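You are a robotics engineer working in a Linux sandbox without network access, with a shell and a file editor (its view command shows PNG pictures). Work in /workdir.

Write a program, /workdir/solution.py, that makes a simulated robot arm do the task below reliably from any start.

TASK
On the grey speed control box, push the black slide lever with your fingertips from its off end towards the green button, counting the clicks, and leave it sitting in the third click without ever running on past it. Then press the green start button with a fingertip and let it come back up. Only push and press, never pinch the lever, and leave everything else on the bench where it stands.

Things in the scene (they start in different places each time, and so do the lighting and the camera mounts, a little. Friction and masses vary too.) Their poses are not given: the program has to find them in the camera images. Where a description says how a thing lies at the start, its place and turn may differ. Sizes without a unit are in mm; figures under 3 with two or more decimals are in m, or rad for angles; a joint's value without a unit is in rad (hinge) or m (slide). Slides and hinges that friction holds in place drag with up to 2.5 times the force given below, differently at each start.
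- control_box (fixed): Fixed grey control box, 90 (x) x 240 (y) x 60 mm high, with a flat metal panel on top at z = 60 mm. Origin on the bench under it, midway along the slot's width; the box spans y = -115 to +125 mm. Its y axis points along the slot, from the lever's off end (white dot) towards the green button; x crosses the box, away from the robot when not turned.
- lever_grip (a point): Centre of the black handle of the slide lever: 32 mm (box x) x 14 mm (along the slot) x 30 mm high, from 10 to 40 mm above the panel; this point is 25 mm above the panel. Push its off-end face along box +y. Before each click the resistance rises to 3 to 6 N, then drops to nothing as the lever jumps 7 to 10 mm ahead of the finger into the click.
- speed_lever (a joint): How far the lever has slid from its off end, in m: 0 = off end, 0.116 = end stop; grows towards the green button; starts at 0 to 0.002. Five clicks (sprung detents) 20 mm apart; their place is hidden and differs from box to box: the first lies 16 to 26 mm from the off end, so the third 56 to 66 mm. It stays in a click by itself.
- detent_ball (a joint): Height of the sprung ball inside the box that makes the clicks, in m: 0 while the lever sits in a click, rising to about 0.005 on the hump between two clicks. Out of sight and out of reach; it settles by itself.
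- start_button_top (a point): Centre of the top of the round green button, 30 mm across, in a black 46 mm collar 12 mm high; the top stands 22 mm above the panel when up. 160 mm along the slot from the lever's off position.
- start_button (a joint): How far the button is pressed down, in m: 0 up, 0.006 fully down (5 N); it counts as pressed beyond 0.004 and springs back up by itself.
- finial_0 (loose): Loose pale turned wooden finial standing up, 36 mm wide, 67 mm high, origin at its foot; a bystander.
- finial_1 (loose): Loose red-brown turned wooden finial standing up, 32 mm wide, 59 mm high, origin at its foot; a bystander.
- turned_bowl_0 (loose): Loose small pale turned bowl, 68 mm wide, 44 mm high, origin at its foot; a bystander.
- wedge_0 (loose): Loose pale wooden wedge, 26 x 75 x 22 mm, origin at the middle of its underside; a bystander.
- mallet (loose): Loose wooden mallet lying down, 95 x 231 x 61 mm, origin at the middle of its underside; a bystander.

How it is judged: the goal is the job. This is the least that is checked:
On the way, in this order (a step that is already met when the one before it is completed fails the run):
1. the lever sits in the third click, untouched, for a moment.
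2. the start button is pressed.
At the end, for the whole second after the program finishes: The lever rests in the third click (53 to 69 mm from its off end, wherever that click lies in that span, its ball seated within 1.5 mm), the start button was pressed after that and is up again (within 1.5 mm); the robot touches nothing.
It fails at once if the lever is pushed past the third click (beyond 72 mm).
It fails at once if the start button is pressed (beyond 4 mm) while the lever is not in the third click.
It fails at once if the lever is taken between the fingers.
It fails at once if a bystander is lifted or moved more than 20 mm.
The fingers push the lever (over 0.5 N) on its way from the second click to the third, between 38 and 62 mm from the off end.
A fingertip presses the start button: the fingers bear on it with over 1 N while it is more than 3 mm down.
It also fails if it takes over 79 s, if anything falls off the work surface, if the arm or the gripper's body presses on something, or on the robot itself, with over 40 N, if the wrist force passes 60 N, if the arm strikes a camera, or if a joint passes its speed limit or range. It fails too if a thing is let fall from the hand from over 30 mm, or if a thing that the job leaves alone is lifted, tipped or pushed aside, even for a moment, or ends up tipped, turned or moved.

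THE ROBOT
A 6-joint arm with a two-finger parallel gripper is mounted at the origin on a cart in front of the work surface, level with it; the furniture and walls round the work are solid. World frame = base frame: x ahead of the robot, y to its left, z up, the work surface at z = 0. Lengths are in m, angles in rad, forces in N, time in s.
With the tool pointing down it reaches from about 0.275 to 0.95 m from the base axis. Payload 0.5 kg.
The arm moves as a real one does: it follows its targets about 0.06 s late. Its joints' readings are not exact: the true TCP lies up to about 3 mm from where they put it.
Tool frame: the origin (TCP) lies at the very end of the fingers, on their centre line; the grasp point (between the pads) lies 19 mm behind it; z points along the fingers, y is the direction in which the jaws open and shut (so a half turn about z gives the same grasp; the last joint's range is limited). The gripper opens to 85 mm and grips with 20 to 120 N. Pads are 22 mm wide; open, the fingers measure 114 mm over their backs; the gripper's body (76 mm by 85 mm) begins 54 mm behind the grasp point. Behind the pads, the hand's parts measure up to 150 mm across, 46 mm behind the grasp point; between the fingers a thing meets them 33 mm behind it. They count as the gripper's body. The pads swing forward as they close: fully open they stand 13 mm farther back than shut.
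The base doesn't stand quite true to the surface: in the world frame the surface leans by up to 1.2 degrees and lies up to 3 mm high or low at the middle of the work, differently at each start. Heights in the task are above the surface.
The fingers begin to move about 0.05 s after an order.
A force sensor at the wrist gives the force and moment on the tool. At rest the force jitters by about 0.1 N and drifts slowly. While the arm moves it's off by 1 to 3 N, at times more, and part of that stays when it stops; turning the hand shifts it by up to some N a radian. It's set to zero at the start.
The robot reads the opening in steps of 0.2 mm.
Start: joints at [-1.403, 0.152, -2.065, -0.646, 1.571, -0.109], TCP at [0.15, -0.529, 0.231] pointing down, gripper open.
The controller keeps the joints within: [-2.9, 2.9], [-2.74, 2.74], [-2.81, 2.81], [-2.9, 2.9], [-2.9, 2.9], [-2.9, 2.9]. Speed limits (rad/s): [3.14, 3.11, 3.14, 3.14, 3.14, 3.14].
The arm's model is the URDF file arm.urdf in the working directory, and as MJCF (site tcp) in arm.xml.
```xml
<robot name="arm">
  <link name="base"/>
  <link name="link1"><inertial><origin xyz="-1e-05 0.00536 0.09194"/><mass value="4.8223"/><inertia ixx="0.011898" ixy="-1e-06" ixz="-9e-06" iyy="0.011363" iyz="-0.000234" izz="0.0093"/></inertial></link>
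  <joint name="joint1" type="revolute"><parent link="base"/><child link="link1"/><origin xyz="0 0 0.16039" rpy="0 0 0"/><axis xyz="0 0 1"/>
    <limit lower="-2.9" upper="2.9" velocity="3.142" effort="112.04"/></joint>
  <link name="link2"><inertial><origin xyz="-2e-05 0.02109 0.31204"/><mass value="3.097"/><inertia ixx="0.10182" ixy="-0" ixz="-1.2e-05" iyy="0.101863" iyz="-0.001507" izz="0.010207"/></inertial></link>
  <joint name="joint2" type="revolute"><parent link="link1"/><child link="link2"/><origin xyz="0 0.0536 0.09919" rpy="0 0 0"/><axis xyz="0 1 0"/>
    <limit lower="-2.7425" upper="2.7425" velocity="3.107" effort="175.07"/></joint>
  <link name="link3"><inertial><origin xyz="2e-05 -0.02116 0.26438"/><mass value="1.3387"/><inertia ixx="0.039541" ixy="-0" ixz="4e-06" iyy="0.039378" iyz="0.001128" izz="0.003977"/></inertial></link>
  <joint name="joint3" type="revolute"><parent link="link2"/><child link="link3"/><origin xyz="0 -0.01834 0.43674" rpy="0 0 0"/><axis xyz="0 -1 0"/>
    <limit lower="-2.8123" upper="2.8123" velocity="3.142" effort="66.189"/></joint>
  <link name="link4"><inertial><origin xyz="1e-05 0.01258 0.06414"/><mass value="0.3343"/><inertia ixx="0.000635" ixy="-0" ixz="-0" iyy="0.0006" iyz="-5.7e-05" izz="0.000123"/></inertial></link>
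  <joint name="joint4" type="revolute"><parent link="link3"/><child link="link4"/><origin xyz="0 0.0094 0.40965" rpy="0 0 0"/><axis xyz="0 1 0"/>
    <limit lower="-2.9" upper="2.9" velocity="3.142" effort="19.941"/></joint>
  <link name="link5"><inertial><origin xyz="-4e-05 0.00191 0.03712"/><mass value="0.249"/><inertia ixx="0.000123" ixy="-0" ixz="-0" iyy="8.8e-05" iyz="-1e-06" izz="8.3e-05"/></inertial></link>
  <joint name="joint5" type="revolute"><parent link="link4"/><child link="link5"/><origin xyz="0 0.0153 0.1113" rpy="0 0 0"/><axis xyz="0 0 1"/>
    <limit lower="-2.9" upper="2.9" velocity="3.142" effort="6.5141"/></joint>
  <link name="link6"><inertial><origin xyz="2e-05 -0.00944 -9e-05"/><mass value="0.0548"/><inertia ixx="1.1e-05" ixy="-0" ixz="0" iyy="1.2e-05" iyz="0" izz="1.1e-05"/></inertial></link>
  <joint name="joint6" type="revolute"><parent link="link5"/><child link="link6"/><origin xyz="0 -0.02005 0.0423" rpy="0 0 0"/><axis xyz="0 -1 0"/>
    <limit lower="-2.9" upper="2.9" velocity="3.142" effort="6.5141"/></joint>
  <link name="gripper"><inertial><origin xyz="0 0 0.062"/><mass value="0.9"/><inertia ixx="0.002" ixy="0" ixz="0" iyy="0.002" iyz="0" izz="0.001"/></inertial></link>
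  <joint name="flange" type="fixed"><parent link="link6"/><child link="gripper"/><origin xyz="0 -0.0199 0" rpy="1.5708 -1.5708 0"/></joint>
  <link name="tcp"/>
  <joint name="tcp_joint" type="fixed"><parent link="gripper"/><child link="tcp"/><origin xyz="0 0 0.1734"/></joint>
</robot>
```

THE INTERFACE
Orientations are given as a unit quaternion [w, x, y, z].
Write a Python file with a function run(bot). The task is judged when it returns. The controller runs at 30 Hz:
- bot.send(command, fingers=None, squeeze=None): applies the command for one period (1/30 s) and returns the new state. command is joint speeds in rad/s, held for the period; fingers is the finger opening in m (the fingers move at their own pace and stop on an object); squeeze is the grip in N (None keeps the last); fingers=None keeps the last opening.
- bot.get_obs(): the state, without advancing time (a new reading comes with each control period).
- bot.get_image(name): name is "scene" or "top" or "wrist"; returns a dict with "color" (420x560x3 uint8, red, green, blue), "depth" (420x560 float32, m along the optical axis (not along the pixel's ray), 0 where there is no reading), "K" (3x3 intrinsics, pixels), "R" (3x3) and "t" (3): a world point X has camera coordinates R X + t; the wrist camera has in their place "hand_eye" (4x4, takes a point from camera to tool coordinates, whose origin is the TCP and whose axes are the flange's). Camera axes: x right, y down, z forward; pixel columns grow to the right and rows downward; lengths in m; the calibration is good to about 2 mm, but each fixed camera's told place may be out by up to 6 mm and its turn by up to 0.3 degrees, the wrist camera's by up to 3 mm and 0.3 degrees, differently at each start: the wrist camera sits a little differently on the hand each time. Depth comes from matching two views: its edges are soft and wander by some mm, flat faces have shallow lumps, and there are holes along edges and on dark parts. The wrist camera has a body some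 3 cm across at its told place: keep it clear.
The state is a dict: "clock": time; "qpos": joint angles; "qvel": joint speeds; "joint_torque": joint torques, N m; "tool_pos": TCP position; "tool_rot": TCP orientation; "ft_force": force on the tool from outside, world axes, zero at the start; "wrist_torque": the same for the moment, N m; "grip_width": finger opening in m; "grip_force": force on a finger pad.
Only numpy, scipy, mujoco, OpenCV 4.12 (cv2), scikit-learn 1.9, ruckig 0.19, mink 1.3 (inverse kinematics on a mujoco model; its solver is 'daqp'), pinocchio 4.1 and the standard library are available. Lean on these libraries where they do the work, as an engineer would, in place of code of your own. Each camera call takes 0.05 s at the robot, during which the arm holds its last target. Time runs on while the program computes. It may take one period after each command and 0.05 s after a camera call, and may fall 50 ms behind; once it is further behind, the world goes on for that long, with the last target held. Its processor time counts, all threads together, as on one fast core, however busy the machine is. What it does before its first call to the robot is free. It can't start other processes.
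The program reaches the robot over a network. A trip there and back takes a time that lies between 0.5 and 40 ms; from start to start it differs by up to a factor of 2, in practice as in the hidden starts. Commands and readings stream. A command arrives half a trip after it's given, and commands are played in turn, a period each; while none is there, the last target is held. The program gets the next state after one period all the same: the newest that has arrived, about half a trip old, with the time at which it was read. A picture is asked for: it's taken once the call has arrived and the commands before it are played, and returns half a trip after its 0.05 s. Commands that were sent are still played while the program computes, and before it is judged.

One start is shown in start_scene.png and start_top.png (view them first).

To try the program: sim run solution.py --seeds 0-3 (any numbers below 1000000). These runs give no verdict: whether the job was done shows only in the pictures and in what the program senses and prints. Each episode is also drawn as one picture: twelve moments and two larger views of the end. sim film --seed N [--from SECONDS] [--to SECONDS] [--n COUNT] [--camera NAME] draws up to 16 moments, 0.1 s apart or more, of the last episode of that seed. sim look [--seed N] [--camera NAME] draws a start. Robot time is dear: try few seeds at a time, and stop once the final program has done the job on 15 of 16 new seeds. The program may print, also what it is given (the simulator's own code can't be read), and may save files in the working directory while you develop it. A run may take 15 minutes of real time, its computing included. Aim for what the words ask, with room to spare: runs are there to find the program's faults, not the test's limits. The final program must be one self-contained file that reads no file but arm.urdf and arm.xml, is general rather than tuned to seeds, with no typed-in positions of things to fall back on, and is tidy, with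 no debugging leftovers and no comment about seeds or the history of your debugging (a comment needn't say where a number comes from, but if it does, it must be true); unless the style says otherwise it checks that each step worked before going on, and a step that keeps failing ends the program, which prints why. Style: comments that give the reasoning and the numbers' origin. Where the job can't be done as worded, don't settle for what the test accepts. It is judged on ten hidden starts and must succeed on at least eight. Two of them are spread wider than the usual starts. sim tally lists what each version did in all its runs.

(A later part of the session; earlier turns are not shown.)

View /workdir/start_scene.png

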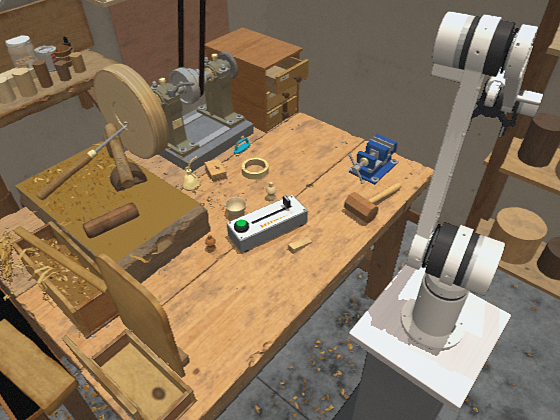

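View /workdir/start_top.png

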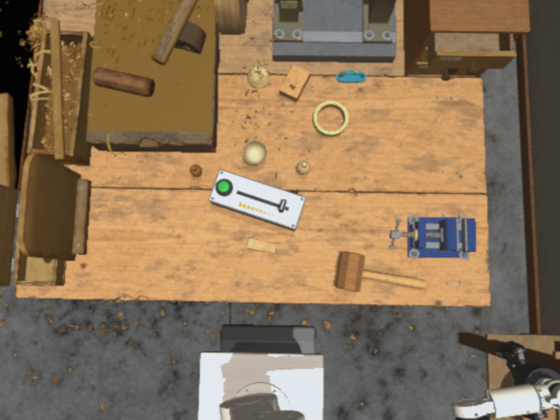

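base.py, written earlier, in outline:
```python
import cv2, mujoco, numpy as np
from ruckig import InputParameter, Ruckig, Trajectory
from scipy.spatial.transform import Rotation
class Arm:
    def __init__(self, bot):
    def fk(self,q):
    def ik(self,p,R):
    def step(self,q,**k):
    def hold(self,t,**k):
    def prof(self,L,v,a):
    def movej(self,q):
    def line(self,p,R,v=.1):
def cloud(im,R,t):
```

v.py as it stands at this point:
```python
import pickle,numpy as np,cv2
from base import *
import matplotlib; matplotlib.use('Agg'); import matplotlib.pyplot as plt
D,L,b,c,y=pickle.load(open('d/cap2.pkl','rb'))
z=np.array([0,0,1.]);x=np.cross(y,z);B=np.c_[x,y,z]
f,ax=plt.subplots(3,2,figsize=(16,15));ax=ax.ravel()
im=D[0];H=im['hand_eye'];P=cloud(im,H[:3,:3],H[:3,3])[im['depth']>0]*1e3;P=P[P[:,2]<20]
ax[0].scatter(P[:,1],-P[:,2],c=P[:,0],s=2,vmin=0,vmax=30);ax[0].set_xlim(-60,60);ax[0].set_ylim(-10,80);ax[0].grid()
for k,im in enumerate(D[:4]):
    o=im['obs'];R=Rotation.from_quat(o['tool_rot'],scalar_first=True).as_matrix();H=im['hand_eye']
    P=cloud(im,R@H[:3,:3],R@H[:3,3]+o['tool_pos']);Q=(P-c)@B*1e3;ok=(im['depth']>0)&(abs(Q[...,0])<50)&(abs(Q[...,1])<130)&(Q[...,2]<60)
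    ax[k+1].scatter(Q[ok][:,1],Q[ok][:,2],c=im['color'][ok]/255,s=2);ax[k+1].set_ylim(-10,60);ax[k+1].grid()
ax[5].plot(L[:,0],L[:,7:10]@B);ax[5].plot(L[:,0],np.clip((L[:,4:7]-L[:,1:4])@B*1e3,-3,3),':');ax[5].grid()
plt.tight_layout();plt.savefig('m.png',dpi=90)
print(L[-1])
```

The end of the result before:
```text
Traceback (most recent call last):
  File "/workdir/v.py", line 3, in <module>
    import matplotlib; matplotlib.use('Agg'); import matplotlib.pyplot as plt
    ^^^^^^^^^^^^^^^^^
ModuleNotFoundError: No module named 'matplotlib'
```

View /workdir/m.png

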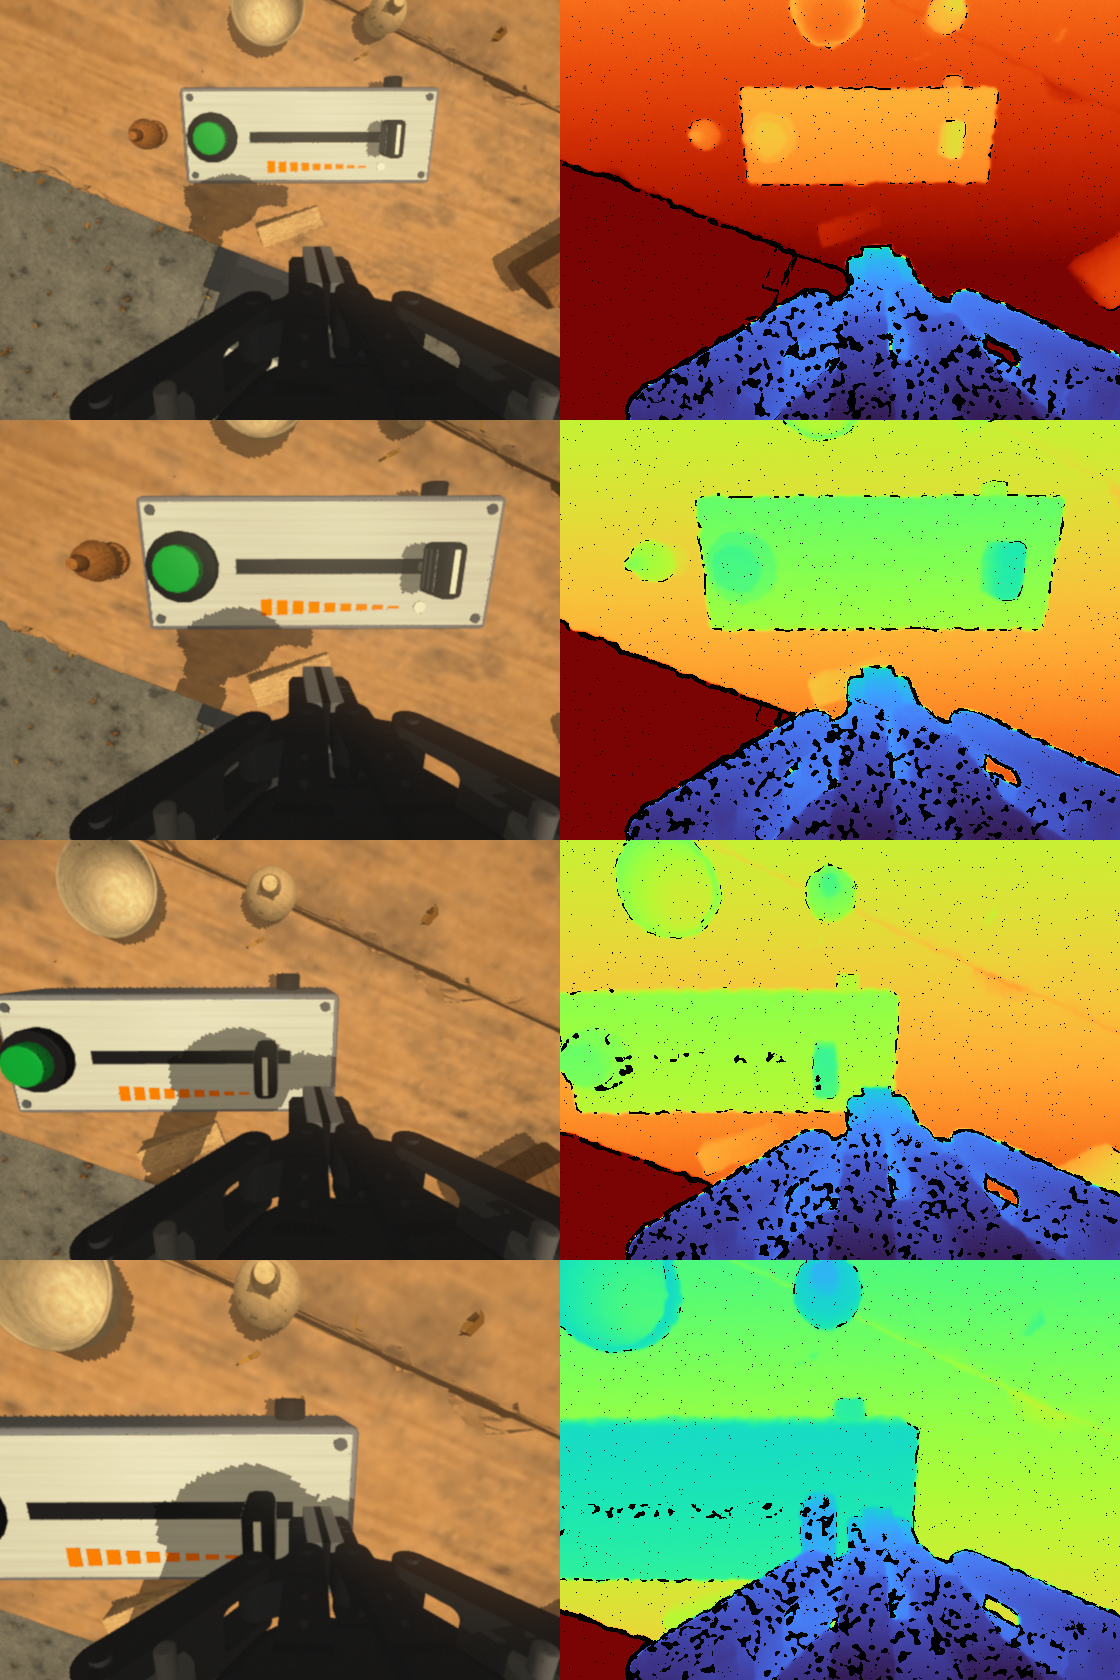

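```bash
cd /workdir; cat > pl.py <<'E'
import numpy as np,cv2
COL=[(0,0,220),(0,150,0),(220,0,0),(0,150,200),(150,0,150),(100,100,100)]
class Ax:
    def __init__(s,xl,yl,dx,dy,w=750,h=400,title=''):
        s.xl,s.yl,s.w,s.h=xl,yl,w,h;s.im=np.full((h,w,3),255,'u1');s.k=0
        for x in np.arange(np.ceil(xl[0]/dx)*dx,xl[1],dx):
            u=int(s.px(x,0)[0]);cv2.line(s.im,(u,0),(u,h),(220,)*3);cv2.putText(s.im,'%g'%round(x,3),(u+1,h-4),0,.35,(0,0,0))
        for y in np.arange(np.ceil(yl[0]/dy)*dy,yl[1],dy):
            v=int(s.px(0,y)[1]);cv2.line(s.im,(0,v),(w,v),(220,)*3);cv2.putText(s.im,'%g'%round(y,3),(2,v-1),0,.35,(0,0,0))
        cv2.putText(s.im,title,(40,15),0,.5,(0,0,0));cv2.rectangle(s.im,(0,0),(w-1,h-1),(0,0,0))
    def px(s,x,y): return (x-s.xl[0])/(s.xl[1]-s.xl[0])*s.w,(s.yl[1]-y)/(s.yl[1]-s.yl[0])*s.h
    def sc(s,x,y,c):
        u,v=s.px(x,y)
        for a,b,k in zip(u,v,c): cv2.circle(s.im,(int(a),int(b)),1,tuple(int(i) for i in k),-1)
    def plot(s,x,Y):
        for y in np.atleast_2d(np.asarray(Y).T):
            cv2.polylines(s.im,[np.c_[s.px(x,y)].astype('i4')],False,COL[s.k%6],1,cv2.LINE_AA);s.k+=1
def save(A,n=2):
    while len(A)%n: A.append(Ax((0,1),(0,1),1,1,A[0].w,A[0].h))
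    cv2.imwrite('m.png',np.vstack([np.hstack([a.im for a in A[i:i+n]]) for i in range(0,len(A),n)]))
E
cat > v.py <<'E'
import pickle
from base import *
from pl import *
D,L,b,c,y=pickle.load(open('d/cap2.pkl','rb'))
z=np.array([0,0,1.]);x=np.cross(y,z);B=np.c_[x,y,z]
im=D[0];H=im['hand_eye'];P=cloud(im,H[:3,:3],H[:3,3])[im['depth']>0]*1e3;P=P[P[:,2]<20]
a=Ax((-60,60),(-10,70),10,10);a.sc(P[:,1],-P[:,2],cv2.applyColorMap(np.clip(P[:,0]*8,0,255).astype('u1'),cv2.COLORMAP_TURBO)[:,0]);A=[a]
for k,im in enumerate(D[:4]):
    o=im['obs'];R=Rotation.from_quat(o['tool_rot'],scalar_first=True).as_matrix();H=im['hand_eye']
    P=cloud(im,R@H[:3,:3],R@H[:3,3]+o['tool_pos']);Q=(P-c)@B*1e3;ok=(im['depth']>0)&(abs(Q[...,0])<50)&(abs(Q[...,1])<130)&(Q[...,2]<60)
    a=Ax((-130,130),(-10,60),20,10);a.sc(Q[ok][:,1],Q[ok][:,2],im['color'][ok][:,::-1]);A.append(a)
a=Ax((0,11),(-4,4),1,1);a.plot(L[:,0],L[:,7:10]@B);a.plot(L[:,0],np.clip((L[:,4:7]-L[:,1:4])@B*1e3,-3,3));A.append(a)
save(A)
print(L[-1])
E
python v.py
```

View /workdir/m.png

```text
[ 9.65830000e+00  4.85757629e-01  2.61681677e-02  7.70669873e-02
  4.86114809e-01  2.60109356e-02  7.68678869e-02 -1.64606331e-01
  1.16782713e+00  3.37070616e-01  4.76148504e-03 -2.42725185e-02
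  1.40218648e-02  0.00000000e+00  0.00000000e+00]
```

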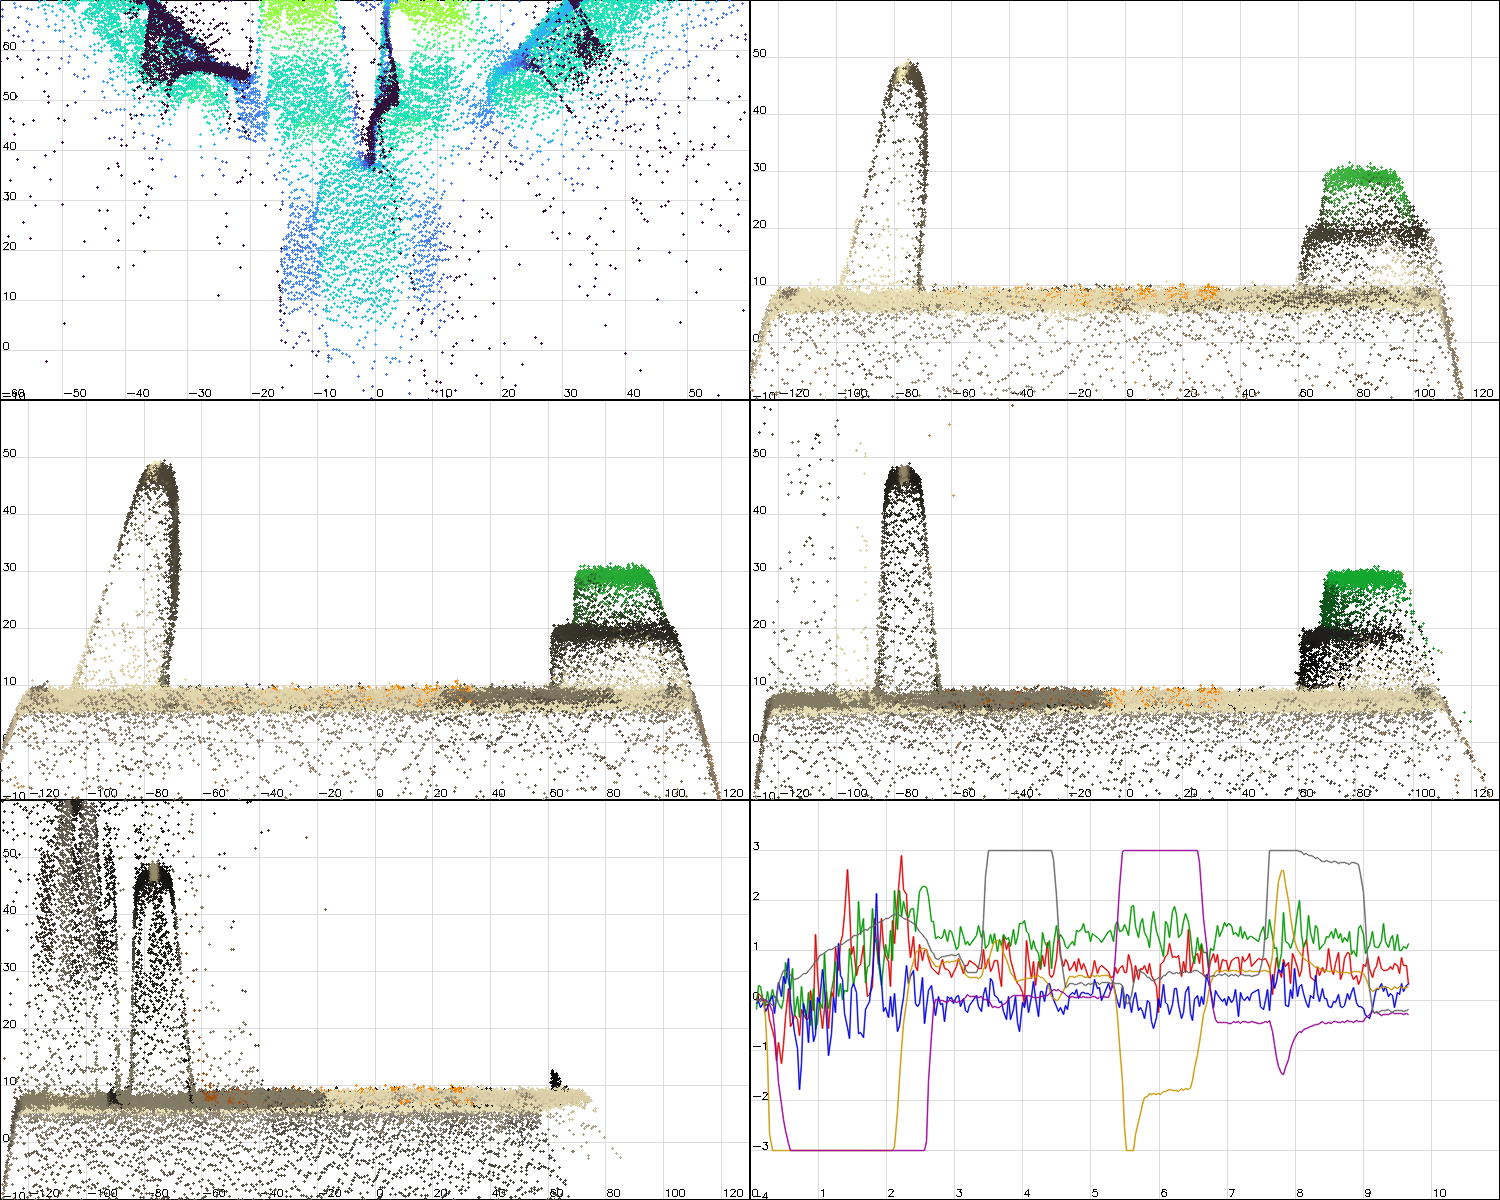

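```bash
cd /workdir; cat base.py > cap.py; cat >> cap.py <<'E'
import pickle
def run(bot):
    a=Arm(bot); b,c,y=coarse(bot.get_image('top'))
    z=np.array([0,0,1.]); x=np.cross(y,z); R=np.c_[x,-y,-z]
    D=[]
    def snap():
        a.hold(.4); im=bot.get_image('wrist'); im['obs']=a.obs; D.append(im); return im
    a.hold(.1,fingers=0.,squeeze=40)
    a.movej(a.ik(c-.05*x+.11*z,R)); im=snap()
    p,Rt=a.fk(a.obs['qpos']);H=im['hand_eye'];P=cloud(im,Rt@H[:3,:3],Rt@H[:3,3]+p)
    Q=(P-c)@np.c_[x,y,z]; ins=(abs(Q[...,0])<.035)&(abs(Q[...,1])<.11)&(im['depth']>0)
    z0=np.median(P[ins][:,2]); lev=P[ins&(P[...,2]>z0+.034)].mean(0); but=P[ins&(P[...,2]>z0+.018)&(Q[...,1]>.04)].mean(0)
    print(z0,lev,but,np.linalg.norm((but-lev)[:2]))
    lev[2]=but[2]=z0; y=(but-lev)/np.linalg.norm(but-lev); x=np.cross(y,z)
    t=np.radians(15); tx=np.cos(t)*y+np.sin(t)*x; R=np.c_[tx,np.cross(-z,tx),-z]
    at=lambda s,h: lev+(s-.007-.0127)*y+h*z
    a.movej(a.ik(at(-.012,.07),R)); snap()
    a.line(at(-.012,.02),R,.05); snap()
    for s in(.022,.042,.060):
        a.line(at(s,.02),R,.008); snap()
    a.line(at(.05,.02),R,.03);a.line(at(.05,.07),R);snap()
    a.line(but+.07*z,R);snap();a.line(but+.03*z,R);snap()
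    f0=a.obs['ft_force'][2];p=but+.03*z
    while a.obs['ft_force'][2]-f0<10 and p[2]>z0+.01:
        p=p-z*.005*DT;a.step(a.ik(p,R))
    snap();a.line(but+.03*z,R,.01);a.line(but+.07*z,R);snap()
    pickle.dump((D,np.array(a.log),lev,but,y),open('d/cap3.pkl','wb'))
E
sim run cap.py --seeds 2; cat > v.py <<'E'
import pickle
from base import *
from pl import *
D,L,lev,but,y=pickle.load(open('d/cap3.pkl','rb'))
z=np.array([0,0,1.]);x=np.cross(y,z);B=np.c_[x,y,z]
cv2.imwrite('m2.png',np.vstack([np.hstack([i['color'][...,::-1] for i in D[k:k+3]]) for k in(0,3,6)]))
S=(L[:,4:7]-lev)@B*1e3;S[:,1]+=19.7;F=L[:,7:10]@B
A=[]
a=Ax((5,30),(-8,14),1,2,1500);a.plot(L[:,0],F);a.plot(L[:,0],np.c_[L[:,14],L[:,13]*1e3]);A.append(a)
m=(S[:,2]<22)&(S[:,1]<70);a=Ax((-15,65),(-8,4),5,1,1500);a.plot(S[m,1],F[m]);A.append(a)
m=(S[:,1]>150)&(S[:,2]<32);a=Ax((10,32),(-4,20),1,2,1500);a.plot(S[m,2],F[m]);A.append(a)
save(A,1)
E
python v.py
```

View /workdir/m.png

View /workdir/m2.png

```text
seed 2: ran (30.55 s)
  peaks (forces smoothed over 0.04 s; joint_speed as a share of its limit): {'wrist_N': 14.0, 'joint_speed': 0.26}
  printed:
    [0.5952323  0.02951769 0.07580542] [ 0.56456304 -0.05392469  0.05486068] [0.36304434 0.93177187 0.        ] 0.24173405766487122 0.08917398005723953
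    0.062038672768104486 [ 0.53325072 -0.04901009  0.2374965 ] [0.58779308 0.02840451 0.08307966] 0.09469894515357519
seed 2 drawn, picture: /workdir/pics/film_3_2.png
1 run
```

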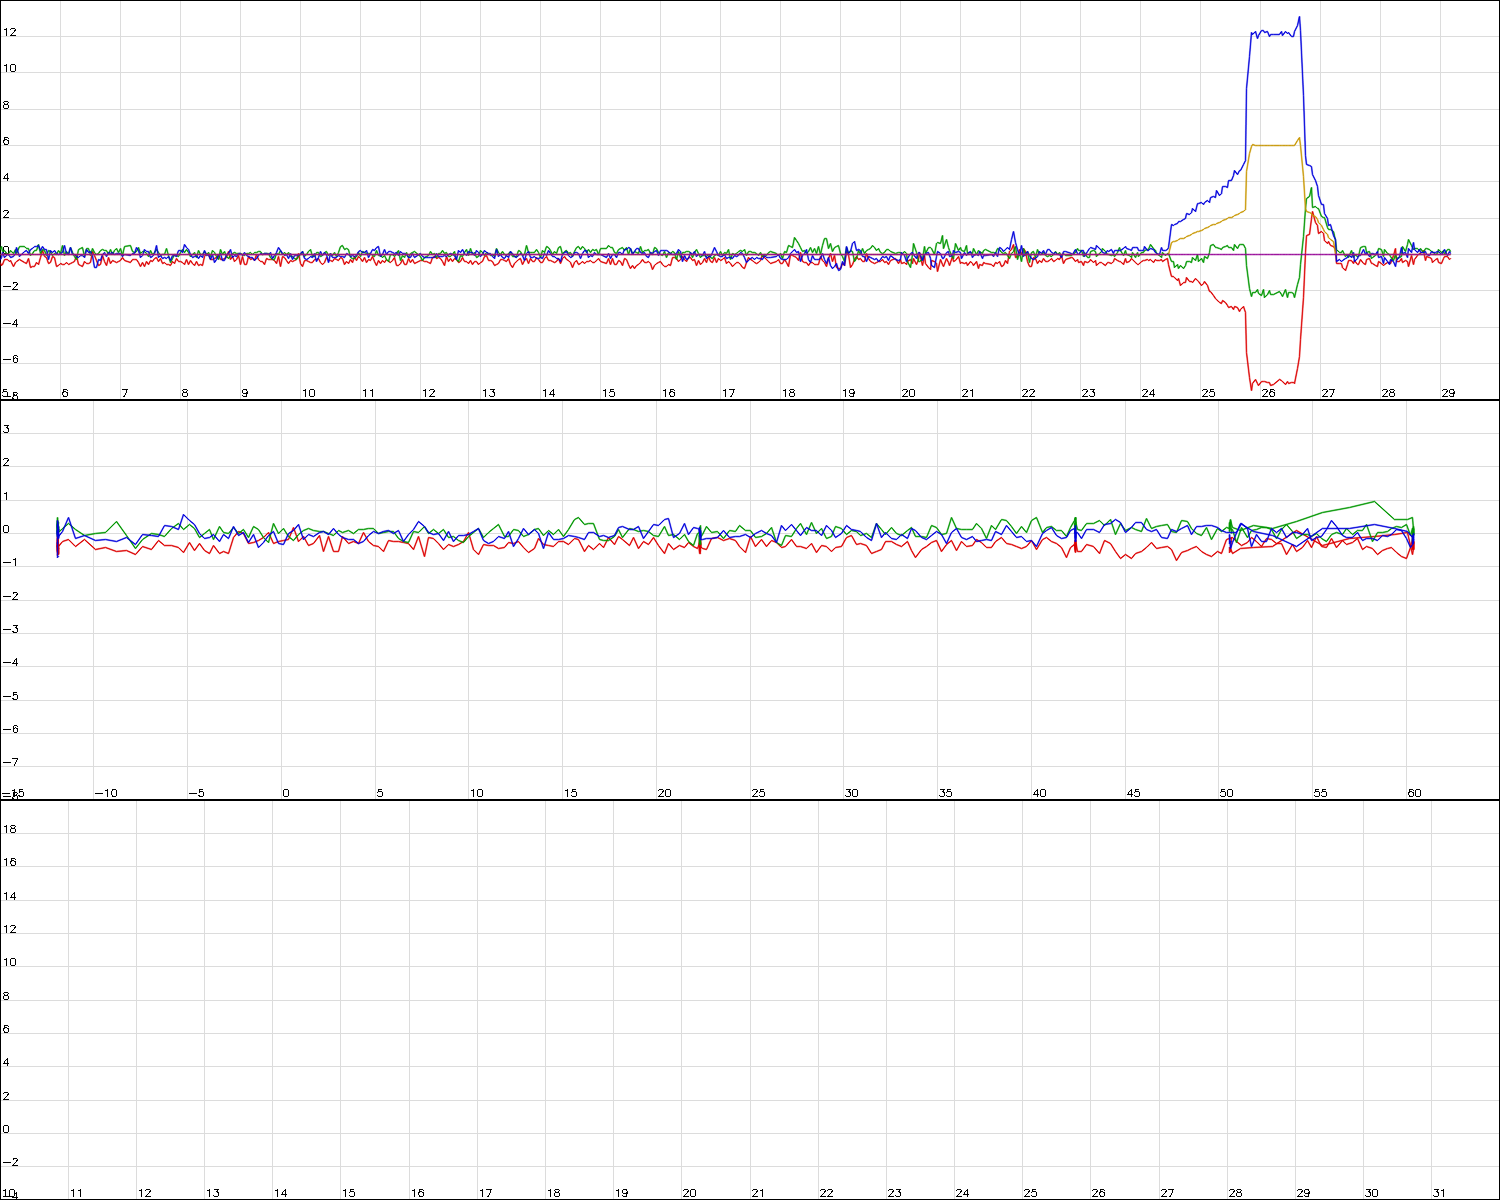

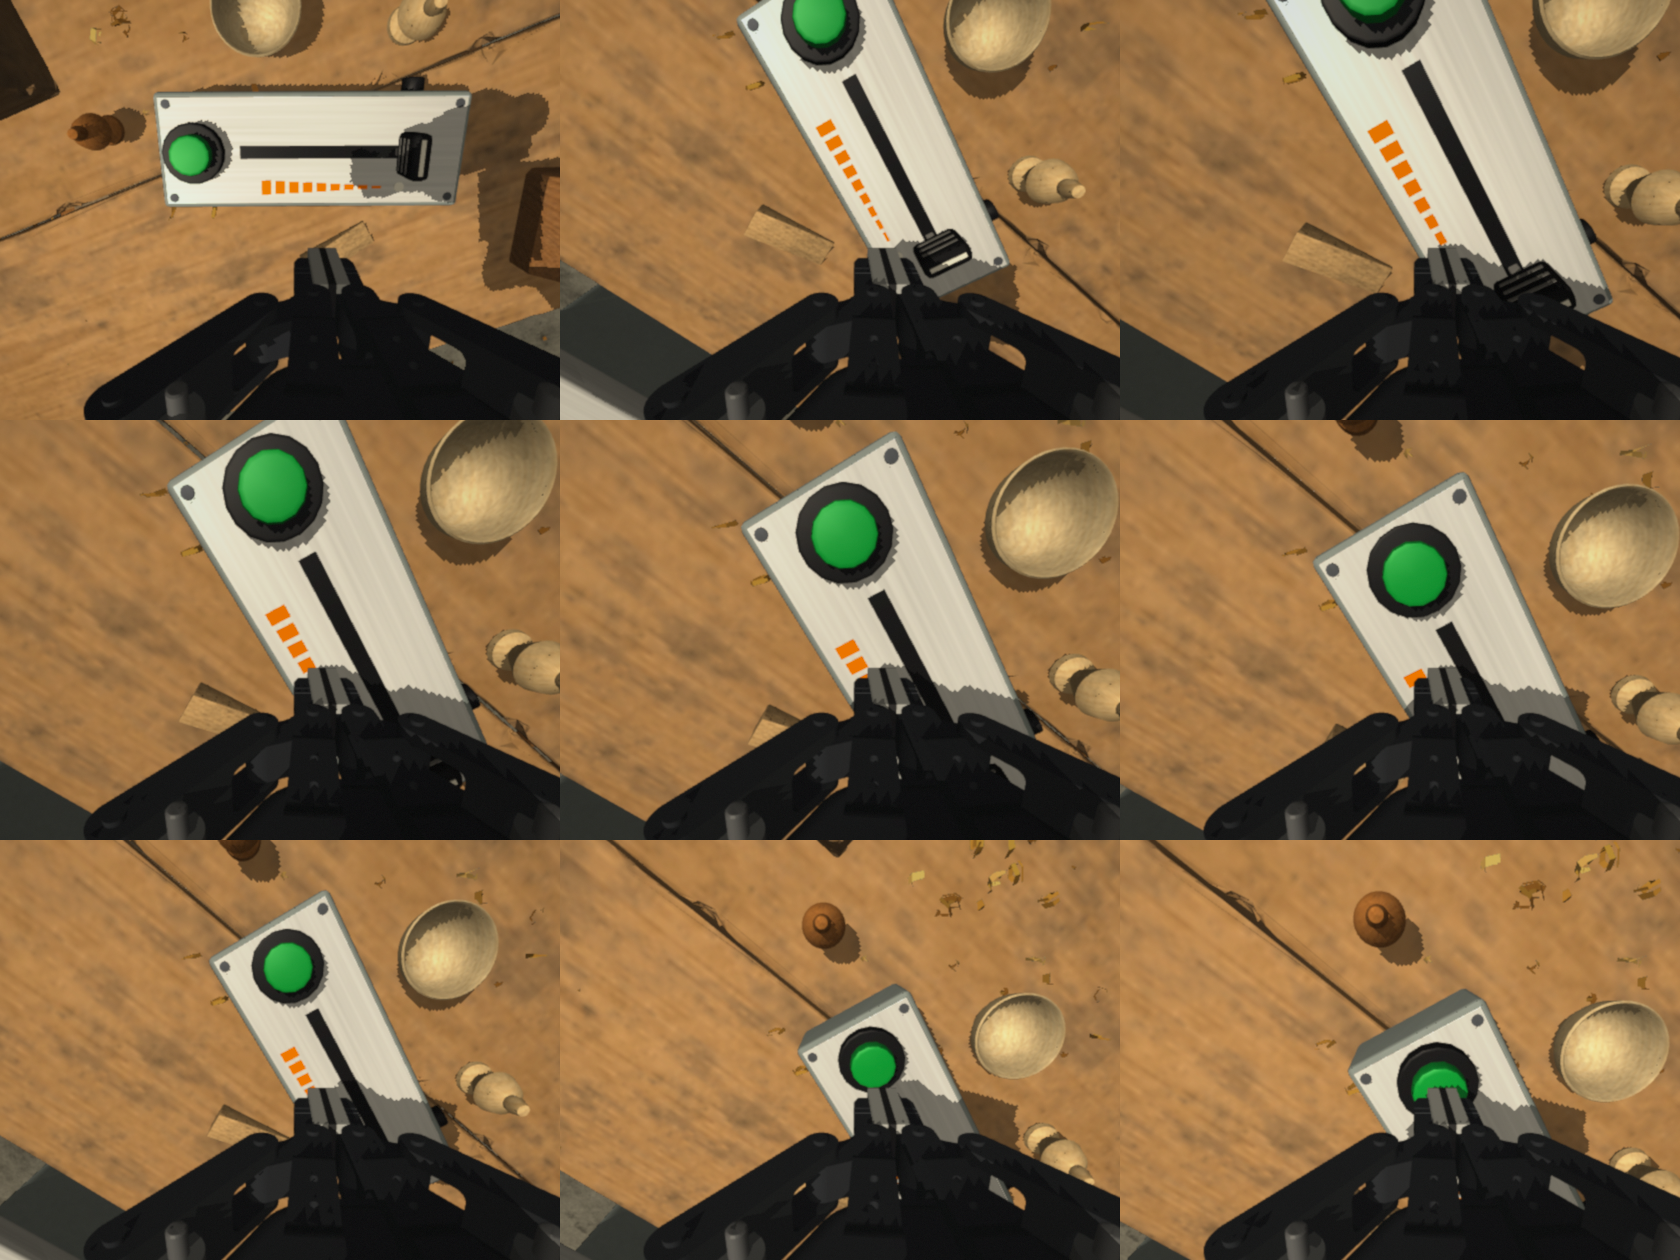

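```bash
cd /workdir; cat > solution.py <<'E'
"""Push the speed lever into its third click, then press the start button.

1. The top camera finds the box roughly; the wrist camera then measures the panel, the
   lever and the button from close by.
2. The shut fingertips push the lever slowly, and the clicks are counted by feel.
3. The wrist camera confirms the third click before the button is touched.
4. The fingertips press the button to its stop; a last look confirms that it is up again.

The fingers stay shut throughout, so the lever can never get between them.
Units: m, s, N, rad. "Given" marks figures from the task description.
"""
from dataclasses import dataclass

import cv2
import mujoco
import numpy as np
from ruckig import InputParameter, Ruckig, Trajectory
from scipy.optimize import least_squares
from scipy.spatial.transform import Rotation

DT = 1 / 30                      # control period (given)
UP = np.array([0.0, 0.0, 1.0])
TRIES = 3                        # per step; a step that keeps failing ends the program

# The control box (all given). Lever and button heights are above the panel.
BOX_WIDTH, BOX_LENGTH, BOX_HEIGHT = 0.090, 0.240, 0.060
LEVER_TOP, LEVER_THICKNESS, LEVER_WIDTH = 0.040, 0.014, 0.032
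BUTTON_TOP, BUTTON_DIAMETER, BUTTON_TRAVEL = 0.022, 0.030, 0.006
BUTTON_FROM_OFF = 0.160          # along the slot, from the lever's off position
CLICK_PITCH = 0.020
FIRST_CLICK = (0.016, 0.026)     # the span in which it lies
JUMP = (0.007, 0.010)            # how far the lever jumps ahead of the finger
GOAL_CLICK = 3

# The lever is pushed with the narrow side of the shut pads: the fingers are stiff that
# way, and their knuckles, which stand out behind the pads, stay clear. Turned by 15
# degrees, one pad leads the other by 2 mm, so that a single edge bears on the lever.
PUSH_TURN = np.radians(15)
# From the TCP to that edge: pads are 22 mm wide (given) and about 8 mm thick (seen in
# the wrist camera's depth picture).
PAD_REACH = 0.011 * np.cos(PUSH_TURN) + 0.008 * np.sin(PUSH_TURN)

# Fingertip heights above the panel.
PUSH_HEIGHT = 0.020              # 20 mm clear of the panel, 20 mm overlap with the handle
TRAVEL_HEIGHT = 0.070            # 30 mm over the lever, the tallest thing near the box
LOOK_HEIGHT = 0.110              # the whole panel fits into the wrist camera's picture
LOOK_SETBACK = 0.050             # the camera sits 70 mm ahead of the fingers and looks back

# Where the fingertip is relative to the box is uncertain by the wrist camera's place
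# (3 mm, given) and about 1 mm of measuring.
PLACE_ERROR = 0.004
RUN_UP = 0.012                   # gap to the lever while going down: three times that

# Noticing a click and stopping takes about 0.25 s: 2 mm at this speed, well short of the
# 7 mm gap that the lever's jump opens.
PUSH_SPEED = 0.008
CLICK_RISE = 2.0                 # below the weakest click (3 N, given)
CLICK_FREE = 0.8                 # above the wrist sensor's noise in slow moves (0.3 N seen)
PUSH_FORCE_LIMIT = 20.0          # over the hardest click (6 N) times 2.5 for drag (given)

PRESS_SPEED = 0.005              # slow, because the button's stop is stiff
PRESS_FORCE = 8.0                # more than the spring's 5 N (given): only the stop gives it


class StepFailed(Exception):
    """A step did not work, and going on could do harm."""


def unit(v):
    return v / np.linalg.norm(v)


def pointing_down(tool_x):
    """Tool orientation with the fingers vertical and the camera's side towards tool_x."""
    x = unit(tool_x * [1, 1, 0])
    return np.column_stack([x, np.cross(-UP, x), -UP])


# ------------------------------------------------------------------------------- motion

class Arm:
    """Position control on top of the robot's joint speed commands."""

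    def __init__(self, bot):
        self.model = mujoco.MjModel.from_xml_path("arm.xml")
        self.data = mujoco.MjData(self.model)
        self.site = self.model.site("tcp").id
        self.bot = bot
        self.obs = bot.get_obs()
        self.q = np.array(self.obs["qpos"])   # the target: the sum of all speeds sent

    def fk(self, q):
        self.data.qpos[:] = q
        mujoco.mj_kinematics(self.model, self.data)
        site = self.data.site(self.site)
        return site.xpos.copy(), site.xmat.reshape(3, 3).copy()

    def ik(self, pos, rot):
        """Newton steps from the present target, short enough to keep the arm's posture."""
        q, jac = self.q.copy(), np.zeros((6, 6))
        for _ in range(100):
            p, r = self.fk(q)
            error = np.r_[pos - p, Rotation.from_matrix(rot @ r.T).as_rotvec()]
            if np.abs(error).max() < 1e-6:
                if np.all(np.abs(q) < self.model.jnt_range[:, 1] - 0.05):
                    return q
                break
            mujoco.mj_comPos(self.model, self.data)
            mujoco.mj_jacSite(self.model, self.data, jac[:3], jac[3:], self.site)
            dq = np.linalg.solve(jac, error)
            q += dq * min(1.0, 0.3 / np.abs(dq).max())
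        raise StepFailed(f"the point {np.round(pos, 3)} is out of reach")

    def step(self, q):
        """One control period, always with the fingers shut."""
        self.obs = self.bot.send((q - self.q) / DT, fingers=0.0, squeeze=40.0)
        self.q = q

    def settle(self, seconds=0.4):
        """Stand still. Returns the wrist force at rest, as a zero for what follows."""
        forces = []
        for _ in range(round(seconds / DT)):
            self.step(self.q)
            forces.append(self.obs["ft_force"])
        return np.mean(forces[len(forces) // 3:], axis=0)

    @staticmethod
    def profile(distance, speed, accel):
        """The share of the way covered in each period of a jerk-limited move."""
        if distance < 1e-6:
            return []
        move, path = InputParameter(1), Trajectory(1)
        move.target_position = [distance]
        move.max_velocity, move.max_acceleration, move.max_jerk = [speed], [accel], [8 * accel]
        Ruckig(1).calculate(move, path)
        times = np.minimum(np.arange(DT, path.duration + DT, DT), path.duration)
        return [path.at_time(t)[0][0] / distance for t in times]

    def swing(self, pos, rot):
        """Move in joint space, at about a quarter of the joints' speed limit."""
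        start, goal = self.q, self.ik(pos, rot)
        for share in self.profile(np.abs(goal - start).max(), 0.8, 1.5):
            self.step(start + share * (goal - start))

    def line(self, pos, speed):
        """Move the TCP in a straight line, pausing for the caller after each period."""
        start, rot = self.fk(self.q)
        for share in self.profile(np.linalg.norm(pos - start), speed, 0.3):
            self.step(self.ik(start + share * (pos - start), rot))
            yield self.obs

    def move(self, pos, speed=0.08):
        for _ in self.line(pos, speed):
            pass

    def shift(self, offset, speed=0.08):
        self.move(self.fk(self.q)[0] + offset, speed)

    def descend(self, pos):
        """Go down through what should be free space. False if something is in the way."""
        zero = self.settle()
        # 5 N is over the 1 to 3 N by which the sensor is off in motion (given).
        return all(np.linalg.norm(obs["ft_force"] - zero) < 5.0 for obs in self.line(pos, 0.03))


# --------------------------------------------------------------------------- perception

@dataclass
class Box:
    """Frame on the panel: origin at the lever's off position, y along the slot, z up."""
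    origin: np.ndarray
    axes: np.ndarray

    def world(self, along, height, across=0.0):
        return self.origin + self.axes @ [across, along, height]

    def local(self, points):
        return (points - self.origin) @ self.axes


@dataclass
class Sighting:
    """What one close look shows."""
    box: Box
    lever: float                 # distance from the off end
    button_height: float         # above the panel


def box_frame(button_foot, along, normal):
    y = unit(along - (along @ normal) * normal)
    return Box(button_foot - BUTTON_FROM_OFF * y,
               np.column_stack([np.cross(y, normal), y, normal]))


def point_cloud(image, rot, pos):
    """A world point per pixel (NaN without depth), for a camera at this world pose."""
    k, z = image["K"], np.where(image["depth"] > 0, image["depth"], np.nan)
    v, u = np.indices(z.shape)
    x, y = (u - k[0, 2]) / k[0, 0] * z, (v - k[1, 2]) / k[1, 1] * z
    return np.einsum("ij,vuj->vui", rot, np.dstack([x, y, z])) + pos


def green_pixels(image):
    # Pure green is hue 60 on OpenCV's scale; the bench's wood is under 30, blue over 90.
    hsv = cv2.cvtColor(image["color"], cv2.COLOR_RGB2HSV)
    return cv2.inRange(hsv, (45, 90, 35), (85, 255, 255)) > 0


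def blobs(mask, min_pixels):
    """The connected parts of a mask, largest first, with pinholes in the depth bridged."""
    closed = cv2.morphologyEx(mask.astype(np.uint8), cv2.MORPH_CLOSE, np.ones((3, 3)))
    _, labels, stats, _ = cv2.connectedComponentsWithStats(closed)
    areas = stats[1:, cv2.CC_STAT_AREA]
    return [mask & (labels == i + 1) for i in np.argsort(-areas) if areas[i] >= min_pixels]


def rectangle(points):
    """Centre, long direction, width and length of the smallest rectangle round x, y."""
    centre, (a, b), degrees = cv2.minAreaRect(points[:, :2].astype(np.float32))
    angle = np.radians(degrees + (90 if b > a else 0))
    return np.array(centre), np.array([np.cos(angle), np.sin(angle), 0.0]), min(a, b), max(a, b)


def find_box(bot):
    """Rough box frame from the top camera: a green spot at one end of a grey panel."""
    for _ in range(TRIES):
        image = bot.get_image("top")
        points = point_cloud(image, image["R"].T, -image["R"].T @ image["t"])
        # The camera's error and the bench's lean together stay under 25 mm.
        level = np.abs(points[..., 2] - BOX_HEIGHT - BUTTON_TOP / 2) < 0.025 + BUTTON_TOP / 2
        # The panel is nearly colourless, in light and in shade; the wood round it is not.
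        grey = cv2.cvtColor(image["color"], cv2.COLOR_RGB2HSV)[..., 1] < 75
        # At about 2.3 mm a pixel the button covers some 130 pixels, the panel some 3500.
        for spot in blobs(green_pixels(image) & level, 30):
            button = np.median(points[spot], axis=0)
            near = np.linalg.norm(points - button, axis=2) < BOX_LENGTH
            for panel in blobs(grey & level & near, 1000):
                centre, along, width, length = rectangle(points[panel])
                if abs(width - BOX_WIDTH) < 0.025 and abs(length - BOX_LENGTH) < 0.030:
                    along *= np.sign(along[:2] @ (button[:2] - centre))
                    return box_frame(np.r_[button[:2], np.median(points[panel][:, 2])], along, UP)
    raise StepFailed("the top camera does not show the control box")


def measure_box(image, points, rough):
    """Panel, button and lever from a wrist picture; None if they don't look as they must."""
    local = rough.local(points)
    # Everything that belongs to the box, with room for the rough frame's error. The
    # ceiling keeps the robot's own fingers out.
    region = ((np.abs(local[..., 0]) < 0.035) & (local[..., 1] > -0.030)
              & (local[..., 1] < BUTTON_FROM_OFF + 0.030)
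              & (local[..., 2] > -0.025) & (local[..., 2] < LEVER_TOP + 0.025))
    if region.sum() < 3000:      # a fifth of what the panel should give
        return None

    # The panel's plane. The robust loss ignores lever and button; depth noise is 1 mm.
    x, y, z = local[region][::20].T
    a, b, c = least_squares(lambda p: p[0] * x + p[1] * y + p[2] - z, [0, 0, np.median(z)],
                            loss="cauchy", f_scale=0.001).x
    normal = rough.axes @ unit(np.array([-a, -b, 1.0]))
    height = local[..., 2] - (a * local[..., 0] + b * local[..., 1] + c)

    # Only the tops count, since the camera sees the walls of one side only.
    green = region & green_pixels(image)
    if green.sum() < 300:        # a quarter of what the button should give
        return None
    button_height = np.median(height[green])
    buttons = blobs(green & (height > button_height - 0.003), 300)
    levers = blobs(region & (np.abs(height - LEVER_TOP) < 0.007), 100)
    if not buttons or not levers:
        return None
    feet = points - height[..., None] * normal
    button, lever = feet[buttons[0]].mean(axis=0), feet[levers[0]].mean(axis=0)

    # Soft depth edges change sizes by some mm; a wrong thing would be further off.
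    _, _, thickness, width = rectangle(feet[levers[0]])
    if (abs(thickness - LEVER_THICKNESS) > 0.008 or abs(width - LEVER_WIDTH) > 0.010
            or abs(rectangle(feet[buttons[0]])[3] - BUTTON_DIAMETER) > 0.008):
        return None
    # Taking the lever's travel from its distance to the button, in one picture, cancels
    # the errors in the camera's place and in the joint readings.
    return Sighting(box_frame(button, button - lever, normal),
                    BUTTON_FROM_OFF - np.linalg.norm(button - lever), button_height)


def look(arm, box):
    """Hold the wrist camera over the slot, the box's length across the picture."""
    arm.swing(box.world(BUTTON_FROM_OFF / 2, LOOK_HEIGHT, -LOOK_SETBACK),
              pointing_down(box.axes[:, 0]))
    for _ in range(TRIES):
        arm.settle()
        image = arm.bot.get_image("wrist")
        pos, rot = arm.fk(arm.obs["qpos"])
        eye = image["hand_eye"]
        seen = measure_box(image, point_cloud(image, rot @ eye[:3, :3], pos + rot @ eye[:3, 3]), box)
        if seen:
            print(f"seen: lever at {seen.lever * 1000:.1f} mm, "
                  f"button top {seen.button_height * 1000:.1f} mm above the panel")
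            return seen
        # A slightly different view gives different holes in the depth.
        arm.shift(0.010 * UP)
    raise StepFailed("the wrist camera cannot make out the lever and the button")


# ------------------------------------------------------------------------------ the job

def click_number(lever):
    """The click whose span is nearest; 0 at the off end. The spans are 10 mm apart."""
    return max(0, 1 + round((lever - np.mean(FIRST_CLICK)) / CLICK_PITCH))


def working_rotation(box):
    return pointing_down(box.axes @ [np.sin(PUSH_TURN), np.cos(PUSH_TURN), 0.0])


def push_pose(box, lever, height=PUSH_HEIGHT):
    """Where the TCP is when the pad just touches a lever that has slid this far."""
    return box.world(lever - LEVER_THICKNESS / 2 - PAD_REACH, height)


def push_one_click(arm, box, limit):
    """Push until the resistance has risen and dropped away, but no further than limit.

    Returns the lever position at which the finger felt the click, or None.
    """
    zero = arm.settle()
    loaded, free, peak = 0, 0, 0.0
    for obs in arm.line(push_pose(box, limit), PUSH_SPEED):
        force = obs["ft_force"] - zero
        if np.linalg.norm(force) > PUSH_FORCE_LIMIT:
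            return None
        resistance = -force @ box.axes[:, 1]
        peak = max(peak, resistance)
        loaded += resistance > CLICK_RISE
        free = free + 1 if resistance < CLICK_FREE else 0
        # Several readings of each kind, so that neither the tap of first contact nor a
        # blip of noise passes for a click.
        if loaded >= 4 and free >= 3:
            return box.local(obs["tool_pos"])[1] + LEVER_THICKNESS / 2 + PAD_REACH
    return None


def push_lever(arm, seen):
    """Push from where the lever was seen to the goal click, stopping at any surprise."""
    box, count = seen.box, click_number(seen.lever)
    arm.swing(push_pose(box, seen.lever - RUN_UP, TRAVEL_HEIGHT), working_rotation(box))
    if arm.descend(push_pose(box, seen.lever - RUN_UP)):
        # The lever leaves the finger at least JUMP[0] short of the coming click. Should
        # the click go unnoticed, the stroke ends soon after, far from the next hump.
        coming = seen.lever + CLICK_PITCH if count else FIRST_CLICK[1]
        limit = coming - JUMP[0] + PLACE_ERROR + 0.002
        while count < GOAL_CLICK:
            felt = push_one_click(arm, box, limit)
            if felt is None:
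                print(f"click {count + 1} was not felt where it should be")
                break
            count += 1
            print(f"click {count} felt at {felt * 1000:.1f} mm")
            limit = felt + CLICK_PITCH + 0.004
        # Back off before rising, so as not to rub the lever.
        arm.shift(-0.006 * box.axes[:, 1], 0.03)
    else:
        print("something is in the way behind the lever")
    arm.shift((TRAVEL_HEIGHT - box.local(arm.fk(arm.q)[0])[2]) * UP)


def set_lever(arm, seen):
    """Bring the lever into the goal click. Returns the sighting that confirms it."""
    for _ in range(TRIES):
        push_lever(arm, seen)
        seen = look(arm, seen.box)
        if click_number(seen.lever) == GOAL_CLICK:
            return seen
        if click_number(seen.lever) > GOAL_CLICK:
            raise StepFailed("the lever has run past the third click")
    raise StepFailed("the lever does not reach the third click")


def press_once(arm, box):
    """Press the button to its stop and let it up. True if it was felt to go down."""
    arm.swing(box.world(BUTTON_FROM_OFF, TRAVEL_HEIGHT), working_rotation(box))
    stroke, bottomed = 0.0, False
    if arm.descend(box.world(BUTTON_FROM_OFF, BUTTON_TOP + 2 * PLACE_ERROR)):
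        zero, heights = arm.settle(), []
        deepest = box.world(BUTTON_FROM_OFF, BUTTON_TOP - BUTTON_TRAVEL - PLACE_ERROR - 0.002)
        for obs in arm.line(deepest, PRESS_SPEED):
            force = (obs["ft_force"] - zero)[2]
            # The spring starts at about 1.4 N (measured), so 1 N marks the touch.
            heights = heights + [obs["tool_pos"][2]] if force > 1.0 else []
            if force > PRESS_FORCE:
                stroke, bottomed = heights[0] - heights[-1], True
                break
        arm.settle(0.2)
        arm.shift(2 * BUTTON_TRAVEL * UP, 0.02)    # gently, so that the button follows
    arm.move(box.world(BUTTON_FROM_OFF, TRAVEL_HEIGHT))
    print(f"button stroke {stroke * 1000:.1f} mm, stop {'reached' if bottomed else 'not reached'}")
    # It counts as pressed beyond 4 mm (given); the collar or panel would give no stroke.
    return bottomed and stroke > 0.004


def press_button(arm, seen):
    for _ in range(TRIES):
        pressed = press_once(arm, seen.box)
        seen = look(arm, seen.box)
        if click_number(seen.lever) != GOAL_CLICK:
            raise StepFailed("the lever has left the third click")
        if seen.button_height < BUTTON_TOP - BUTTON_TRAVEL / 2:
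            raise StepFailed("the button has stayed down")
        if pressed:
            return
    raise StepFailed("the button does not go down")


def run(bot):
    arm = Arm(bot)
    try:
        seen = look(arm, find_box(bot))
        # It starts at 0 to 2 mm (given), so this also checks the measurement itself.
        if abs(seen.lever - 0.001) > PLACE_ERROR:
            raise StepFailed("the lever is not seen at its off end")
        press_button(arm, set_lever(arm, seen))
        print("done: lever in the third click, button pressed and up again")
    except StepFailed as reason:
        print(f"stopped: {reason}")
E
cat > wrap.txt <<'E'

_run=run
def run(bot):
    import pickle,time,os
    class B:
        L=[];I=[]
        def get_obs(s): s.o=bot.get_obs(); return s.o
        def send(s,*a,**k):
            o=s.o=bot.send(*a,**k); s.L.append(np.r_[o['clock'],o['tool_pos'],o['ft_force'],o['grip_force'],o['grip_width'],o['qpos']]); return o
        def get_image(s,n):
            i=bot.get_image(n); s.I.append(dict(i,obs=s.o,name=n)); return i
    b=B(); S=[]
    global look
    _l=look
    def look(*a):
        r=_l(*a); S.append((r.box.origin,r.box.axes,r.lever)); return r
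    try: _run(b)
    finally:
        n='d/r%d.pkl'%int(time.time()*1000); pickle.dump((np.array(b.L),b.I,S),open(n,'wb')); print(n)
E
cat > v.py <<'E'
import pickle,sys,glob
from pl import *
A=[]
for f in sorted(glob.glob('d/r*.pkl'))[-int(sys.argv[1]):]:
    L,I,S=pickle.load(open(f,'rb'));o,B,_=S[0]
    P=(L[:,1:4]-o)@B*1e3;P[:,1]+=19.7;F=L[:,4:7]@B;F[:,1]*=-1
    m=(P[:,2]<22)&(P[:,1]<80)&(L[:,0]>4);a=Ax((-15,65),(-3,9),5,1,1000,300,f);a.plot(P[m,1],np.c_[F[m]-F[m][:10].mean(0),L[m,7]]);A.append(a)
    m=(P[:,1]>150)&(P[:,2]<31)&(L[:,0]>4);a=Ax((10,32),(-8,20),1,2,1000,300);a.plot(P[m,2],np.c_[F[m]-F[m][:10].mean(0),L[m,7]]);A.append(a)
save(A,2)
E
python - <<'E'
import pickle,numpy as np,time
from solution import *
class B:
    def get_image(s,n): return pickle.load(open('d/cap.pkl','rb'))[n]
r=find_box(B());print(r)
for f,ks,rough in(('d/cap2.pkl',(0,1),r),('d/cap3.pkl',(0,),box_frame(np.array([.595,.0295,.055]),np.array([.363,.932,0]),UP))):
  D=pickle.load(open(f,'rb'))[0]
  for k in ks:
    im=D[k];o=im['obs'];R=Rotation.from_quat(o['tool_rot'],scalar_first=True).as_matrix();H=im['hand_eye']
    t=time.process_time();print(measure_box(im,point_cloud(im,R@H[:3,:3],R@H[:3,3]+o['tool_pos']),rough),time.process_time()-t)
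E
```

```text
Box(origin=array([0.47250837, 0.0586167 , 0.05505365]), axes=array([[ 0.91751458, -0.39770214,  0.        ],
       [ 0.39770214,  0.91751458,  0.        ],
       [-0.        ,  0.        ,  1.        ]]))
Sighting(box=Box(origin=array([0.47439221, 0.05157134, 0.06256071]), axes=array([[ 0.91793676, -0.3962462 ,  0.0195207 ],
       [ 0.39621061,  0.91814119,  0.00582307],
       [-0.02023013,  0.0023891 ,  0.9997925 ]])), lever=np.float64(0.0024298748677535065), button_height=np.float64(0.020743943379264333)) 0.03250792199999997
Sighting(box=Box(origin=array([0.47512081, 0.0520868 , 0.06270511]), axes=array([[ 0.91737961, -0.3976442 ,  0.01713888],
       [ 0.39760385,  0.91753855,  0.00584738],
       [-0.01805076,  0.00145022,  0.99983602]])), lever=np.float64(0.002807046027662713), button_height=np.float64(0.02094844846583274)) 0.023818109999999892
Sighting(box=Box(origin=array([ 0.53100074, -0.12105827,  0.06084143]), axes=array([[ 9.34640536e-01,  3.55584302e-01, -2.62150898e-03],
       [-3.55593742e-01,  9.34606302e-01, -8.00943247e-03],
       [-3.97949643e-04,  8.41813244e-03,  9.99964488e-01]])), lever=np.float64(0.0043486716081561905), button_height=np.float64(0.020900025612141104)) 0.022751559000000032
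```

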